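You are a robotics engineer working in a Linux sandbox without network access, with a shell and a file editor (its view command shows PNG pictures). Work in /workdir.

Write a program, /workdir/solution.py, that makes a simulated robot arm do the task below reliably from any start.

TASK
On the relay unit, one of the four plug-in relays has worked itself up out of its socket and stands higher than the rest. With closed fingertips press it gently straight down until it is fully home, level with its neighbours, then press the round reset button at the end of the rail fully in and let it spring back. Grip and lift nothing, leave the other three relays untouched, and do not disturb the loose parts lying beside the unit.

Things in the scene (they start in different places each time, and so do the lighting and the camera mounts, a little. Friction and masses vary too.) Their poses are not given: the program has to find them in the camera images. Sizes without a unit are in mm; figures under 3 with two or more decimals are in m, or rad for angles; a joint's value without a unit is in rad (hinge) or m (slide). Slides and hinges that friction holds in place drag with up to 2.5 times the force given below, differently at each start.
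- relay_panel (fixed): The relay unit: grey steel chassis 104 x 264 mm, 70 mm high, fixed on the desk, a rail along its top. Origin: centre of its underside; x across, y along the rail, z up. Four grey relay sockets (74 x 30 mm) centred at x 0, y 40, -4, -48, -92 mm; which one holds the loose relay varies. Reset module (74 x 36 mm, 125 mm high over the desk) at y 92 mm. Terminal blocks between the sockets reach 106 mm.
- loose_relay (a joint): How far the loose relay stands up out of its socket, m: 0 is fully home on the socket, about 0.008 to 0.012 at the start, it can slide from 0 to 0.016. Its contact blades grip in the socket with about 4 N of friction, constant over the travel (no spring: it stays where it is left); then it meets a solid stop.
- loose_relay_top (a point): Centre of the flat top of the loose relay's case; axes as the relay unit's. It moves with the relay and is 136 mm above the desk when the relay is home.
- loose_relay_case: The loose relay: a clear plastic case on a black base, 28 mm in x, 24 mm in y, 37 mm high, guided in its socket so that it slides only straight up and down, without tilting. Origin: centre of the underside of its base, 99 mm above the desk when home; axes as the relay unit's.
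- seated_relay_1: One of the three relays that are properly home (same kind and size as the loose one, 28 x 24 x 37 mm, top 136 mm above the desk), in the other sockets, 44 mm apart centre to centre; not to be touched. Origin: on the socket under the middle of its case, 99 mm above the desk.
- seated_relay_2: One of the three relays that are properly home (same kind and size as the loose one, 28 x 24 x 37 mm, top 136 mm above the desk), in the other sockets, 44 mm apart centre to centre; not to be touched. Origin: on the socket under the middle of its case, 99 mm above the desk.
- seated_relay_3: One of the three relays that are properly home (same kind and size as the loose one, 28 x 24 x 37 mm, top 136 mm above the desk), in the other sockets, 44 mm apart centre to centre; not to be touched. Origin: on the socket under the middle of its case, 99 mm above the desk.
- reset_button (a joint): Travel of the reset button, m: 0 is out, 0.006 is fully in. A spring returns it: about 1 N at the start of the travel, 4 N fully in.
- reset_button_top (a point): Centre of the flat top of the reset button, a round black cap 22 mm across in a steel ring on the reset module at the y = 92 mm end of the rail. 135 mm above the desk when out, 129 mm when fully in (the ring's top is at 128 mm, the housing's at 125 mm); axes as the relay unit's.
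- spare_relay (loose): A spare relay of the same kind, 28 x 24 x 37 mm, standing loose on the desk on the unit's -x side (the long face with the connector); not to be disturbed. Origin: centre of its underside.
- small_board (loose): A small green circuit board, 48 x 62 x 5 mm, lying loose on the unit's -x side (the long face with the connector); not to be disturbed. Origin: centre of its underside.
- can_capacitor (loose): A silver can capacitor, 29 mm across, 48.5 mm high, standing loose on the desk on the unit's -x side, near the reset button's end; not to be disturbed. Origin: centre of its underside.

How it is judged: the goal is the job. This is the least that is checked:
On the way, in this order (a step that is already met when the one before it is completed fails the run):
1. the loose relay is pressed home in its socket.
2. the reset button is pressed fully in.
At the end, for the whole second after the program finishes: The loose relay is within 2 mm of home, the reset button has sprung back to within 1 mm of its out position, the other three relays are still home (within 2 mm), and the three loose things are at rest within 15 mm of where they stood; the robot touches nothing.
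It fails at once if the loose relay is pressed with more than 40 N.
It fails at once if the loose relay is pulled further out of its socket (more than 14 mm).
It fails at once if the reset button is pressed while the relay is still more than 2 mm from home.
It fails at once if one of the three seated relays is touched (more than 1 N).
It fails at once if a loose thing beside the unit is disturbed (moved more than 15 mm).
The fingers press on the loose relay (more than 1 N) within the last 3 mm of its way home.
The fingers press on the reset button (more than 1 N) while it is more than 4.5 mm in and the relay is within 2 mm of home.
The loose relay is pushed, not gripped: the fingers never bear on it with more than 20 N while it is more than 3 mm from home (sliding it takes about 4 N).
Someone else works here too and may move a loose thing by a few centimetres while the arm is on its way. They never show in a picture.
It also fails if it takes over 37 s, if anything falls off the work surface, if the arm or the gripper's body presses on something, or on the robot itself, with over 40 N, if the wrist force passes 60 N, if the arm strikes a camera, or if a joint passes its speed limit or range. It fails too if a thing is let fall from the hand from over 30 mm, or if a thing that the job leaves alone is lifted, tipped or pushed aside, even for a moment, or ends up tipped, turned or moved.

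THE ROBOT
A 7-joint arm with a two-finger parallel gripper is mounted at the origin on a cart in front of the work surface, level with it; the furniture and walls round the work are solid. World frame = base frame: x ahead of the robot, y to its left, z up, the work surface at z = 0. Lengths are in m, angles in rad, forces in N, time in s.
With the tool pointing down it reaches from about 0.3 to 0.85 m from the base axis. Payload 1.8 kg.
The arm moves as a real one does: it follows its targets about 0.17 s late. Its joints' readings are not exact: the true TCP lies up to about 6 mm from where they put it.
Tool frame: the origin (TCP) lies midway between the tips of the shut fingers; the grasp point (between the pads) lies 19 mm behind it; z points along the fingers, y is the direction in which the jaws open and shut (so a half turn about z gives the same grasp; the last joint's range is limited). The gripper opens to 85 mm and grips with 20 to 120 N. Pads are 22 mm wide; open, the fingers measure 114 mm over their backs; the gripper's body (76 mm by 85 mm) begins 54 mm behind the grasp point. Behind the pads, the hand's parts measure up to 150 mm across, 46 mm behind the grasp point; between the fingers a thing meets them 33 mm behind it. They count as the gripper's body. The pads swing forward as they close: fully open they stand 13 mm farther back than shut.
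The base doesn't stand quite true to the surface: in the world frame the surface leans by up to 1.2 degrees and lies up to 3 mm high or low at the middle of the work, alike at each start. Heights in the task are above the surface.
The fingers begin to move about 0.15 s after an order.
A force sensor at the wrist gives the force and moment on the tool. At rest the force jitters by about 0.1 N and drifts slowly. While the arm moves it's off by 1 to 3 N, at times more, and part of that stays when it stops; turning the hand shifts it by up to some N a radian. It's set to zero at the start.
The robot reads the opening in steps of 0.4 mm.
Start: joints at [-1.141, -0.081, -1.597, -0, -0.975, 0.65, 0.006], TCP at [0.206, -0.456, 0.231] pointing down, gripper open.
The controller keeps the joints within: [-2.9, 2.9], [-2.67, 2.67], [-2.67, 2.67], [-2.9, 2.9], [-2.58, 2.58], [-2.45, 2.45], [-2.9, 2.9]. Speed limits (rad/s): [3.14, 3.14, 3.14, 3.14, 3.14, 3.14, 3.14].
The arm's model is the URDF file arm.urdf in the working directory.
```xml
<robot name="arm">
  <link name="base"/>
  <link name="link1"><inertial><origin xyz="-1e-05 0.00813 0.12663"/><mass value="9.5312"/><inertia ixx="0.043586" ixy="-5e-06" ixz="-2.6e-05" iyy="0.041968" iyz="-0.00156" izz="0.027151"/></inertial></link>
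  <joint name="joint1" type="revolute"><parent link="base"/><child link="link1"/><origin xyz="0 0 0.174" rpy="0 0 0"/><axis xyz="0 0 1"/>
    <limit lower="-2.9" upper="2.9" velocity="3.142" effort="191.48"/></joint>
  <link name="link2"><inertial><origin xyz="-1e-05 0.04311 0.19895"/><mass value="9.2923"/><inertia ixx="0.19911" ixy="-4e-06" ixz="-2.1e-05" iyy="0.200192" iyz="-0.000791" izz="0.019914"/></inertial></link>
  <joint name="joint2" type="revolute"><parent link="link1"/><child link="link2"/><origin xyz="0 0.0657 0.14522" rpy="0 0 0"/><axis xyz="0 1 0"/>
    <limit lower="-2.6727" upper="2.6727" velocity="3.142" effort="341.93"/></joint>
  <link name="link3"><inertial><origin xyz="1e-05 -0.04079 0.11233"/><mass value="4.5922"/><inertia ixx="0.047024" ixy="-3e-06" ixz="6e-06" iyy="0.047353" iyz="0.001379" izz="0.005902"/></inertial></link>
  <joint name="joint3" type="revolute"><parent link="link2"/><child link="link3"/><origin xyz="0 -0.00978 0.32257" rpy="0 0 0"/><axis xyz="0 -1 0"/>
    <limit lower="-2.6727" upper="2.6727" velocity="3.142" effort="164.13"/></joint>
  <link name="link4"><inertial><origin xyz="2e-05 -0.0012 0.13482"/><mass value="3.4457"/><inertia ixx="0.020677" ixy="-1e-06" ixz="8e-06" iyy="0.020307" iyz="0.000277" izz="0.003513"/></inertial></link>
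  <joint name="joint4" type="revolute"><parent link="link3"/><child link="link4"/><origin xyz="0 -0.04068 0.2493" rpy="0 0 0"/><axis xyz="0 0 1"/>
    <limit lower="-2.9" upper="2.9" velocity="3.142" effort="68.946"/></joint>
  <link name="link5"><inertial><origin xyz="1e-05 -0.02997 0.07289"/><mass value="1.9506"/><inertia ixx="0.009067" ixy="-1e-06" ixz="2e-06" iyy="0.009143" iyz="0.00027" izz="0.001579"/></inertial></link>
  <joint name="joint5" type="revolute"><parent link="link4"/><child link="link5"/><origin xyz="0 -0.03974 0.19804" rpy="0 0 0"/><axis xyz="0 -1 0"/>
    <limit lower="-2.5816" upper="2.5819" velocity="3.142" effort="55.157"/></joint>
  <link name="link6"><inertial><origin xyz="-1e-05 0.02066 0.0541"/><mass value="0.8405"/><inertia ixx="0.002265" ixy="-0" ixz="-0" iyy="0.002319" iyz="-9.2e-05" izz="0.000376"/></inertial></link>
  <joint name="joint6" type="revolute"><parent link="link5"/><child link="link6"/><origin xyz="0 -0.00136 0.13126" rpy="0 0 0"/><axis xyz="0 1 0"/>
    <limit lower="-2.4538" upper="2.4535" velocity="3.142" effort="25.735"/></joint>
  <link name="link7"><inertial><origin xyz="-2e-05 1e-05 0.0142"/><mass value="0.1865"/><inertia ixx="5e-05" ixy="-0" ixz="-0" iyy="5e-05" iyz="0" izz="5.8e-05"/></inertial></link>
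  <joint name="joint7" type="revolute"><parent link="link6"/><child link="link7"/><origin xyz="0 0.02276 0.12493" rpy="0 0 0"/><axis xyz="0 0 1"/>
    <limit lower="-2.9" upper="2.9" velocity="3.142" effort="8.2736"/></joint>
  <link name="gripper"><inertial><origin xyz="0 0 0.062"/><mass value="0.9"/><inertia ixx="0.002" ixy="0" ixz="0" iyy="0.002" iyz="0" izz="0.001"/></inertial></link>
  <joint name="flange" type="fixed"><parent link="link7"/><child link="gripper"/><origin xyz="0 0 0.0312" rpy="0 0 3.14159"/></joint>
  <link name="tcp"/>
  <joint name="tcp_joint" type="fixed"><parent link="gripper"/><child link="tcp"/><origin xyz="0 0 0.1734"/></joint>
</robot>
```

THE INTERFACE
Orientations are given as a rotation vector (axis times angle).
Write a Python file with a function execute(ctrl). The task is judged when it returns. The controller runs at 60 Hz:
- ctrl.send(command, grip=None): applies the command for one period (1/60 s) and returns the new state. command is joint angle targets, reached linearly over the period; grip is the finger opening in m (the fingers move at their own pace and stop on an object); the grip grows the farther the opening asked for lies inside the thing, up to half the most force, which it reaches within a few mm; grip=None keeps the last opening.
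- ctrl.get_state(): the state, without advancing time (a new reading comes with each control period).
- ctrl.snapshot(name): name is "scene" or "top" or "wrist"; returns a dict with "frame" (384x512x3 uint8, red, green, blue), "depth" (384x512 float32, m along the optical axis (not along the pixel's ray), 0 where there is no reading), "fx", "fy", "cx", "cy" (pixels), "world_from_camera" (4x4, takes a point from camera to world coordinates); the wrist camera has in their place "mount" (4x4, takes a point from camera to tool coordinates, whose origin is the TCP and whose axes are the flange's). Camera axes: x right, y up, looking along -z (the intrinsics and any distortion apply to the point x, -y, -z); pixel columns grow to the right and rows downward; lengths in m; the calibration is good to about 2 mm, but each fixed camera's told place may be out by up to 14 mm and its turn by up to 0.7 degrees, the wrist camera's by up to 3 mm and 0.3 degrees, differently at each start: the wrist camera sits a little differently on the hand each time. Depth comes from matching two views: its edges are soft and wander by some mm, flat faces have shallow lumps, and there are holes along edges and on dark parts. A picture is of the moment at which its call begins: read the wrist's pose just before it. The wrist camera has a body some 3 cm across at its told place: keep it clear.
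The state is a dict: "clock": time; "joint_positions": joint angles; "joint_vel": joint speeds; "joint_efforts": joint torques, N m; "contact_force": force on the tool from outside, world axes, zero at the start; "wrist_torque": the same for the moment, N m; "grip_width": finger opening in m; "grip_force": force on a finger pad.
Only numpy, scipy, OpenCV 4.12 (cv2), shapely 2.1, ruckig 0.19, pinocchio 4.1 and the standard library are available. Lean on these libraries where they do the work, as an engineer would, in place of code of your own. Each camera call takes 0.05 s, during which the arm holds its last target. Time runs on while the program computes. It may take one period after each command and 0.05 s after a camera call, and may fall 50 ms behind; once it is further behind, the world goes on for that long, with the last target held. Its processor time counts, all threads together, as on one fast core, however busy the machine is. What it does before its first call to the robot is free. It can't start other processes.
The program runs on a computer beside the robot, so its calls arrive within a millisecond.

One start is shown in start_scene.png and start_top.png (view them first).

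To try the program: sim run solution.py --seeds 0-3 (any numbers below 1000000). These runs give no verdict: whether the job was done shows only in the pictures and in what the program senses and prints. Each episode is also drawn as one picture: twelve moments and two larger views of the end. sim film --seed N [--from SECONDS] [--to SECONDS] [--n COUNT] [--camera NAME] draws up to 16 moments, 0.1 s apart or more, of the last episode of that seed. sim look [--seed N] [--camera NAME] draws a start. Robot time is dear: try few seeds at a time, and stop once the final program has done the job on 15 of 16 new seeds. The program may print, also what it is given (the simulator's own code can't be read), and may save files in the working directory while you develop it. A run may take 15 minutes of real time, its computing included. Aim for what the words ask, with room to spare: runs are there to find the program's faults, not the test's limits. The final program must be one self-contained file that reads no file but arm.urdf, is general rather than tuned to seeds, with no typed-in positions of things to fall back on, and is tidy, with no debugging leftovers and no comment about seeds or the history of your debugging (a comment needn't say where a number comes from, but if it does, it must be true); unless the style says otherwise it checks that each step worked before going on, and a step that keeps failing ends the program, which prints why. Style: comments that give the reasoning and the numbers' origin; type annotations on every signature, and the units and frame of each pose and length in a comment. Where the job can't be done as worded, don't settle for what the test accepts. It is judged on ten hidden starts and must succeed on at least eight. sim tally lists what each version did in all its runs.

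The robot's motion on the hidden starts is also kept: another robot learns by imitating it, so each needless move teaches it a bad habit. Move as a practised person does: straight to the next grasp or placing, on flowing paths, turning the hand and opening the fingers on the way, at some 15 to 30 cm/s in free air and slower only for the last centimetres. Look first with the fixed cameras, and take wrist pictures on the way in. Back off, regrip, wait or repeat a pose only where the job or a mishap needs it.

View /workdir/start_scene.png

View /workdir/start_top.png

```bash
cd /workdir; ls -la; sim --help; sim run --help; sim look --help; sim film --help; nproc; python3 -c "import matplotlib; print('mpl')"
```

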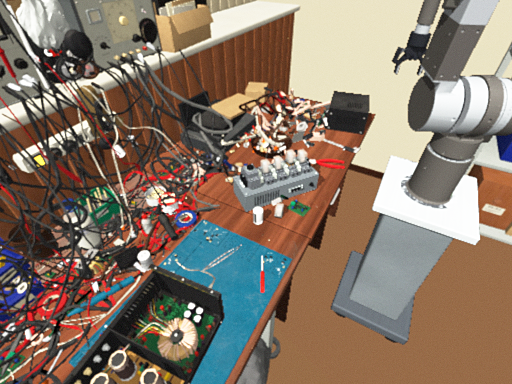

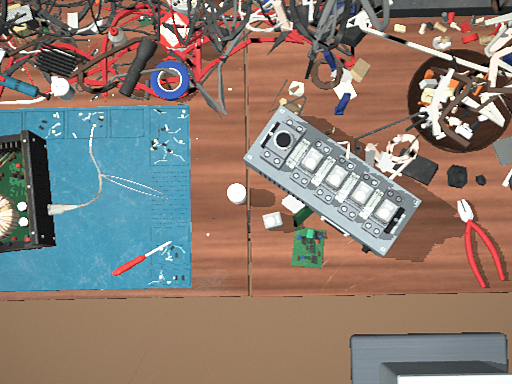

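```text
total 756
drwxr-xr-x  3 agent agent   4096 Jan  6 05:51 .
drwxr-xr-x 23 root  root    4096 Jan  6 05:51 ..
-rw-r--r--  1 agent agent   3495 Jan  1  1970 arm.urdf
drwxr-xr-x  2 agent agent   4096 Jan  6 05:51 pics
-rw-r--r--  1 agent agent 399629 Jan  1  1970 start_scene.png
-rw-r--r--  1 agent agent 356255 Jan  1  1970 start_top.png
usage: sim [-h] {run,look,film,tally} ...

positional arguments:
  {run,look,film,tally}

options:
  -h, --help            show this help message and exit
usage: sim run [-h] [--seeds SEEDS] [--film] program

positional arguments:
  program

options:
  -h, --help     show this help message and exit
  --seeds SEEDS
  --film
usage: sim look [-h] [--seed SEED] [--camera CAMERA]

options:
  -h, --help       show this help message and exit
  --seed SEED
  --camera CAMERA
usage: sim film [-h] [--seed SEED] [--from START] [--to STOP] [--n N]
                [--camera CAMERA]

options:
  -h, --help       show this help message and exit
  --seed SEED
  --from START
  --to STOP
  --n N
  --camera CAMERA
4
Traceback (most recent call last):
  File "<string>", line 1, in <module>
    import matplotlib; print('mpl')
    ^^^^^^^^^^^^^^^^^
ModuleNotFoundError: No module named 'matplotlib'
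```

```bash
cd /workdir; mkdir -p dev; cat > dev/grab.py <<'E'
import pickle, time, numpy as np
def execute(ctrl):
    s=ctrl.get_state()
    d={n:ctrl.snapshot(n) for n in ("top","scene","wrist")}
    d['state']=s
    import os
    k=len([f for f in os.listdir('/workdir/dev') if f.startswith('g_')])
    tag=int(abs(d['top']['world_from_camera'][0,3])*1e6)
    pickle.dump(d,open(f'/workdir/dev/g_{tag}.pkl','wb'))
    np.set_printoptions(precision=4,suppress=True)
    print(tag,s)
    for n in ("top","scene","wrist"):
        print(n,{k:v for k,v in d[n].items() if k not in('frame','depth')})
E
sim run dev/grab.py --seeds 0-5; ls dev pics
```

```text
seed 0: ran (1.45 s)
  peaks (forces smoothed over 0.04 s; joint_speed as a share of its limit): {'wrist_N': 0.81, 'joint_speed': 0.01}
  printed:
    328098 {'clock': 0.0, 'joint_positions': array([-1.1409, -0.0757, -1.609 ,  0.0013, -0.9773,  0.6503,  0.0062]), 'joint_vel': array([-0.0017,  0.0197, -0.0329,  0.0046, -0.0114,  0.0083,  0.0001]), 'joint_efforts': array([  0.1738, -34.0787,  36.914 ,  -1.6852,   2.0736,   0.0679,
             0.0614]), 'contact_force': array([0., 0., 0.]), 'wrist_torque': array([-0.0014, -0.0009, -0.002 ]), 'grip_force': 0.0, 'grip_width': 0.08556}
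    top {'fx': 882.8911546848111, 'fy': 882.8911546848111, 'cx': 255.0393003697352, 'cy': 179.67150364287434, 'world_from_camera': array([[-0.003 ,  0.9933, -0.1156,  0.3281],
           [-1.    , -0.0021,  0.008 ,  0.3931],
           [ 0.0077,  0.1157,  0.9933,  1.4112],
           [ 0.    ,  0.    ,  0.    ,  1.    ]])}
    scene {'fx': 286.9197790019898, 'fy': 286.9197790019898, 'cx': 257.12205651758626, 'cy': 184.18294108837455, 'world_from_camera': array([[-0.8979,  0.2689, -0.3485,  0.1489],
           [-0.44  , -0.5715,  0.6927,  0.928 ],
           [-0.0129,  0.7753,  0.6315,  0.6287],
           [ 0.    ,  0.    ,  0.    ,  1.    ]])}
    wrist {'fx': 311.37702174506575, 'fy': 311.37702174506575, 'cx': 252.13685801680046, 'cy': 189.9463997833031, 'mount': array([[-0.0008,  0.947 ,  0.3214,  0.0829],
           [ 1.    ,  0.0009, -0.0002, -0.0163],
           [-0.0004,  0.3214, -0.947 , -0.1431],
           [ 0.    ,  0.    ,  0.    ,  1.    ]])}
seed 1: ran (1.45 s)
  peaks (forces smoothed over 0.04 s; joint_speed as a share of its limit): {'wrist_N': 0.81, 'joint_speed': 0.01}
  printed:
    317945 {'clock': 0.0, 'joint_positions': array([-1.1409, -0.0757, -1.6091,  0.0013, -0.9773,  0.6503,  0.0062]), 'joint_vel': array([-0.0016,  0.02  , -0.0314,  0.0052, -0.0113,  0.0078,  0.0004]), 'joint_efforts': array([  0.1828, -34.0121,  36.946 ,  -1.6058,   2.133 ,   0.0935,
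             0.0604]), 'contact_force': array([0., 0., 0.]), 'wrist_torque': array([ 0.002 , -0.0046,  0.0014]), 'grip_force': 0.0, 'grip_width': 0.08556}
    top {'fx': 882.8911546848111, 'fy': 882.8911546848111, 'cx': 255.0393003697352, 'cy': 179.67150364287434, 'world_from_camera': array([[-0.0189,  0.9956, -0.0919,  0.3179],
           [-0.9998, -0.0183,  0.0077,  0.3854],
           [ 0.006 ,  0.092 ,  0.9957,  1.4004],
           [ 0.    ,  0.    ,  0.    ,  1.    ]])}
    scene {'fx': 286.9197790019898, 'fy': 286.9197790019898, 'cx': 257.12205651758626, 'cy': 184.18294108837455, 'world_from_camera': array([[-0.8685,  0.3136, -0.3839,  0.1685],
           [-0.4957, -0.5507,  0.6715,  0.9487],
           [-0.0009,  0.7735,  0.6338,  0.6235],
           [ 0.    ,  0.    ,  0.    ,  1.    ]])}
    wrist {'fx': 311.37702174506575, 'fy': 311.37702174506575, 'cx': 252.13685801680046, 'cy': 189.9463997833031, 'mount': array([[-0.0008,  0.947 ,  0.3214,  0.0829],
           [ 1.    ,  0.0009, -0.0002, -0.0163],
           [-0.0004,  0.3214, -0.947 , -0.1431],
           [ 0.    ,  0.    ,  0.    ,  1.    ]])}
seed 2: ran (1.45 s)
  peaks (forces smoothed over 0.04 s; joint_speed as a share of its limit): {'wrist_N': 0.81, 'joint_speed': 0.01}
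  printed:
    311353 {'clock': 0.0, 'joint_positions': array([-1.1409, -0.0757, -1.6091,  0.0013, -0.9773,  0.6503,  0.0062]), 'joint_vel': array([-0.0005,  0.0203, -0.0318,  0.0041, -0.0114,  0.0074,  0.0001]), 'joint_efforts': array([  0.1726, -34.0732,  36.8464,  -1.6859,   2.0918,   0.0724,
            -0.0107]), 'contact_force': array([0., 0., 0.]), 'wrist_torque': array([ 0.0005,  0.0026, -0.0014]), 'grip_force': 0.0, 'grip_width': 0.08556}
    top {'fx': 882.8911546848111, 'fy': 882.8911546848111, 'cx': 255.0393003697352, 'cy': 179.67150364287434, 'world_from_camera': array([[-0.0305,  0.9928, -0.1161,  0.3114],
           [-0.9995, -0.0306,  0.0017,  0.3743],
           [-0.0019,  0.1161,  0.9932,  1.4383],
           [ 0.    ,  0.    ,  0.    ,  1.    ]])}
    scene {'fx': 286.9197790019898, 'fy': 286.9197790019898, 'cx': 257.12205651758626, 'cy': 184.18294108837455, 'world_from_camera': array([[-0.8768,  0.31  , -0.3675,  0.1416],
           [-0.4807, -0.5579,  0.6765,  0.9342],
           [ 0.0047,  0.7698,  0.6382,  0.6293],
           [ 0.    ,  0.    ,  0.    ,  1.    ]])}
    wrist {'fx': 311.37702174506575, 'fy': 311.37702174506575, 'cx': 252.13685801680046, 'cy': 189.9463997833031, 'mount': array([[-0.0008,  0.947 ,  0.3214,  0.0829],
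           [ 1.    ,  0.0009, -0.0002, -0.0163],
           [-0.0004,  0.3214, -0.947 , -0.1431],
           [ 0.    ,  0.    ,  0.    ,  1.    ]])}
seed 3: ran (1.45 s)
  peaks (forces smoothed over 0.04 s; joint_speed as a share of its limit): {'wrist_N': 0.81, 'joint_speed': 0.01}
  printed:
    325650 {'clock': 0.0, 'joint_positions': array([-1.1409, -0.0757, -1.6091,  0.0013, -0.9773,  0.6503,  0.0062]), 'joint_vel': array([-0.0009,  0.0205, -0.0324,  0.0042, -0.0118,  0.0067,  0.    ]), 'joint_efforts': array([  0.2403, -34.0448,  36.8812,  -1.7468,   2.0901,   0.1111,
             0.0743]), 'contact_force': array([0., 0., 0.]), 'wrist_torque': array([-0.0013, -0.0019, -0.0028]), 'grip_force': 0.0, 'grip_width': 0.08556}
    top {'fx': 882.8911546848111, 'fy': 882.8911546848111, 'cx': 255.0393003697352, 'cy': 179.67150364287434, 'world_from_camera': array([[-0.0121,  0.995 , -0.0991,  0.3257],
           [-0.9999, -0.0114,  0.0082,  0.3743],
           [ 0.0071,  0.0992,  0.995 ,  1.4315],
           [ 0.    ,  0.    ,  0.    ,  1.    ]])}
    scene {'fx': 286.9197790019898, 'fy': 286.9197790019898, 'cx': 257.12205651758626, 'cy': 184.18294108837455, 'world_from_camera': array([[-0.8678,  0.3289, -0.3725,  0.1538],
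           [-0.4963, -0.5388,  0.6807,  0.9477],
           [ 0.0231,  0.7756,  0.6308,  0.6341],
           [ 0.    ,  0.    ,  0.    ,  1.    ]])}
    wrist {'fx': 311.37702174506575, 'fy': 311.37702174506575, 'cx': 252.13685801680046, 'cy': 189.9463997833031, 'mount': array([[-0.0008,  0.947 ,  0.3214,  0.0829],
           [ 1.    ,  0.0009, -0.0002, -0.0163],
           [-0.0004,  0.3214, -0.947 , -0.1431],
           [ 0.    ,  0.    ,  0.    ,  1.    ]])}
seed 4: ran (1.45 s)
  peaks (forces smoothed over 0.04 s; joint_speed as a share of its limit): {'wrist_N': 0.81, 'joint_speed': 0.01}
  printed:
    321753 {'clock': 0.0, 'joint_positions': array([-1.1409, -0.0757, -1.6091,  0.0013, -0.9773,  0.6503,  0.0062]), 'joint_vel': array([-0.0012,  0.0197, -0.0326,  0.0048, -0.0115,  0.007 ,  0.    ]), 'joint_efforts': array([  0.1965, -34.1272,  36.8568,  -1.6737,   2.0598,   0.1602,
            -0.0268]), 'contact_force': array([0., 0., 0.]), 'wrist_torque': array([ 0.0053, -0.0038,  0.0057]), 'grip_force': 0.0, 'grip_width': 0.08556}
    top {'fx': 882.8911546848111, 'fy': 882.8911546848111, 'cx': 255.0393003697352, 'cy': 179.67150364287434, 'world_from_camera': array([[-0.038 ,  0.9923, -0.1177,  0.3218],
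           [-0.9992, -0.0365,  0.0147,  0.3824],
           [ 0.0102,  0.1182,  0.9929,  1.3935],
           [ 0.    ,  0.    ,  0.    ,  1.    ]])}
    scene {'fx': 286.9197790019898, 'fy': 286.9197790019898, 'cx': 257.12205651758626, 'cy': 184.18294108837455, 'world_from_camera': array([[-0.8769,  0.3179, -0.3607,  0.1595],
           [-0.4805, -0.5545,  0.6795,  0.9562],
           [ 0.016 ,  0.7691,  0.6389,  0.6523],
           [ 0.    ,  0.    ,  0.    ,  1.    ]])}
    wrist {'fx': 311.37702174506575, 'fy': 311.37702174506575, 'cx': 252.13685801680046, 'cy': 189.9463997833031, 'mount': array([[-0.0008,  0.947 ,  0.3214,  0.0829],
           [ 1.    ,  0.0009, -0.0002, -0.0163],
           [-0.0004,  0.3214, -0.947 , -0.1431],
           [ 0.    ,  0.    ,  0.    ,  1.    ]])}
seed 5: ran (1.45 s)
  peaks (forces smoothed over 0.04 s; joint_speed as a share of its limit): {'wrist_N': 0.81, 'joint_speed': 0.01}
  printed:
    298791 {'clock': 0.0, 'joint_positions': array([-1.1409, -0.0757, -1.6091,  0.0013, -0.9773,  0.6503,  0.0062]), 'joint_vel': array([-0.0013,  0.0194, -0.032 ,  0.0046, -0.0115,  0.0063, -0.0004]), 'joint_efforts': array([  0.2243, -34.1434,  36.9179,  -1.7774,   2.0477,   0.0559,
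             0.0886]), 'contact_force': array([0., 0., 0.]), 'wrist_torque': array([-0.0004,  0.0012,  0.0019]), 'grip_force': 0.0, 'grip_width': 0.08556}
    top {'fx': 882.8911546848111, 'fy': 882.8911546848111, 'cx': 255.0393003697352, 'cy': 179.67150364287434, 'world_from_camera': array([[-0.0251,  0.9918, -0.1252,  0.2988],
           [-0.9997, -0.0239,  0.0112,  0.3813],
           [ 0.0081,  0.1254,  0.9921,  1.4259],
           [ 0.    ,  0.    ,  0.    ,  1.    ]])}
    scene {'fx': 286.9197790019898, 'fy': 286.9197790019898, 'cx': 257.12205651758626, 'cy': 184.18294108837455, 'world_from_camera': array([[-0.8669,  0.299 , -0.3989,  0.1596],
           [-0.4985, -0.5198,  0.6938,  0.9607],
           [ 0.0001,  0.8003,  0.5996,  0.6264],
           [ 0.    ,  0.    ,  0.    ,  1.    ]])}
    wrist {'fx': 311.37702174506575, 'fy': 311.37702174506575, 'cx': 252.13685801680046, 'cy': 189.9463997833031, 'mount': array([[-0.0008,  0.947 ,  0.3214,  0.0829],
           [ 1.    ,  0.0009, -0.0002, -0.0163],
           [-0.0004,  0.3214, -0.947 , -0.1431],
           [ 0.    ,  0.    ,  0.    ,  1.    ]])}
6 run
dev:
g_298791.pkl
g_311353.pkl
g_317945.pkl
g_321753.pkl
g_325650.pkl
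g_328098.pkl
grab.py

pics:
```

```bash
cd /workdir; cat > dev/v.py <<'E'
import pickle,glob,numpy as np,cv2
def cloud(s,T):
    d=s['depth'];v,u=np.mgrid[:384,:512]
    p=np.stack([(u-s['cx'])/s['fx']*d,-(v-s['cy'])/s['fy']*d,-d],-1)
    return p@T[:3,:3].T+T[:3,3]
rows=[]
for f in sorted(glob.glob('dev/g_*.pkl')):
    d=pickle.load(open(f,'rb'));s=d['top']
    P=cloud(s,s['world_from_camera'])
    h=cv2.applyColorMap(np.clip((P[...,2]+.02)/.18*255,0,255).astype(np.uint8),cv2.COLORMAP_TURBO);h[s['depth']==0]=0
    rows.append(np.hstack([s['frame'][...,::-1],h]))
cv2.imwrite('dev/a.png',np.hstack([np.vstack(rows[:3]),np.vstack(rows[3:])]))
E
python3 dev/v.py
```

View /workdir/dev/a.png

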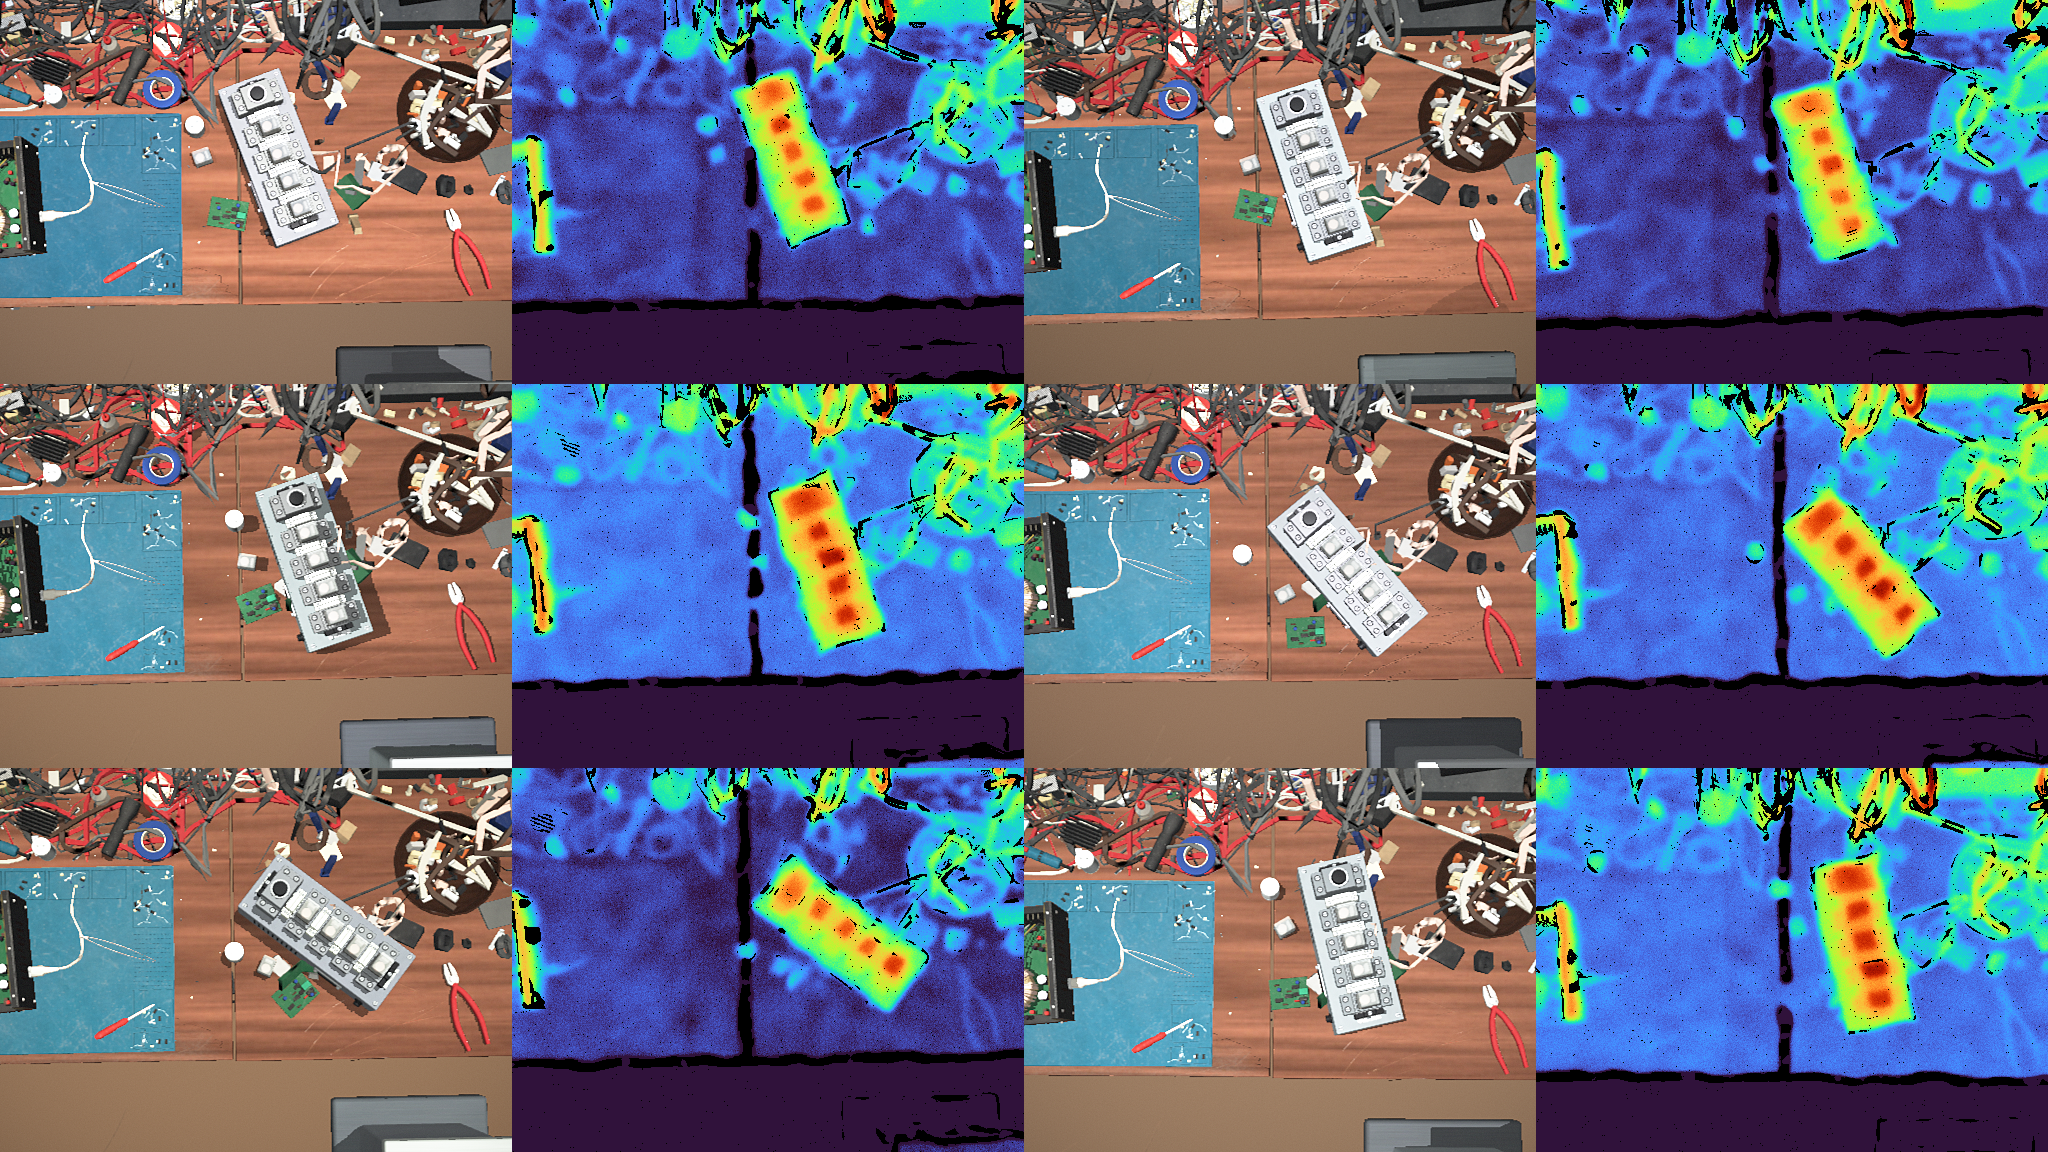

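```bash
cd /workdir; cat > dev/v2.py <<'E'
import pickle,glob,numpy as np,cv2,pinocchio as pin
from v import cloud
np.set_printoptions(precision=3,suppress=True)
m=pin.buildModelFromUrdf('arm.urdf');D=m.createData()
d=pickle.load(open('dev/g_328098.pkl','rb'))
q=d['state']['joint_positions'];pin.framesForwardKinematics(m,D,q);T=D.oMf[m.getFrameId('tcp')].homogeneous;print(T)
for i in range(1,8):print(D.oMi[i].translation)
H=np.full((450,300),-1.)
for n in('top','scene','wrist'):
    s=d[n];P=cloud(s,s['world_from_camera'] if n!='wrist' else T@s['mount'])[s['depth']>0]
    i=((P[:,1]+.9)/.004).astype(int);j=((P[:,0]+.1)/.004).astype(int);ok=(i>=0)&(i<450)&(j>=0)&(j<300)
    np.maximum.at(H,(i[ok],j[ok]),P[ok,2])
h=cv2.applyColorMap(np.clip((H+.05)/.45*255,0,255).astype(np.uint8),cv2.COLORMAP_TURBO);h[H==-1]=0
h=cv2.resize(h.transpose(1,0,2)[::-1,::-1],None,fx=3,fy=3,interpolation=0)
for x in np.arange(0,1.1,.1):
    r=int(900-(x+.1)/.004*3);cv2.putText(h,f'{x:.1f}',(0,r),0,.5,(255,255,255));cv2.line(h,(0,r),(1350,r),(90,90,90))
for y in np.arange(-.8,.9,.1):
    c=int(1350-(y+.9)/.004*3);cv2.putText(h,f'{y:.1f}',(c,890),0,.5,(255,255,255));cv2.line(h,(c,0),(c,900),(90,90,90))
cv2.imwrite('dev/a.png',h)
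cv2.imwrite('dev/b.png',np.hstack([cv2.resize(d['wrist']['frame'][...,::-1],None,fx=2,fy=2),cv2.resize(d['scene']['frame'][...,::-1],None,fx=2,fy=2)]))
E
python3 dev/v2.py
```

View /workdir/dev/a.png

View /workdir/dev/b.png

```text
[[ 0.411 -0.912 -0.007  0.203]
 [-0.911 -0.411  0.018 -0.45 ]
 [-0.019 -0.001 -1.     0.222]
 [ 0.     0.     0.     1.   ]]
[0.    0.    0.174]
[0.06  0.027 0.319]
[0.041 0.045 0.641]
[ 0.108 -0.198  0.65 ]
[ 0.154 -0.394  0.658]
[ 0.185 -0.465  0.552]
[ 0.205 -0.454  0.427]
```

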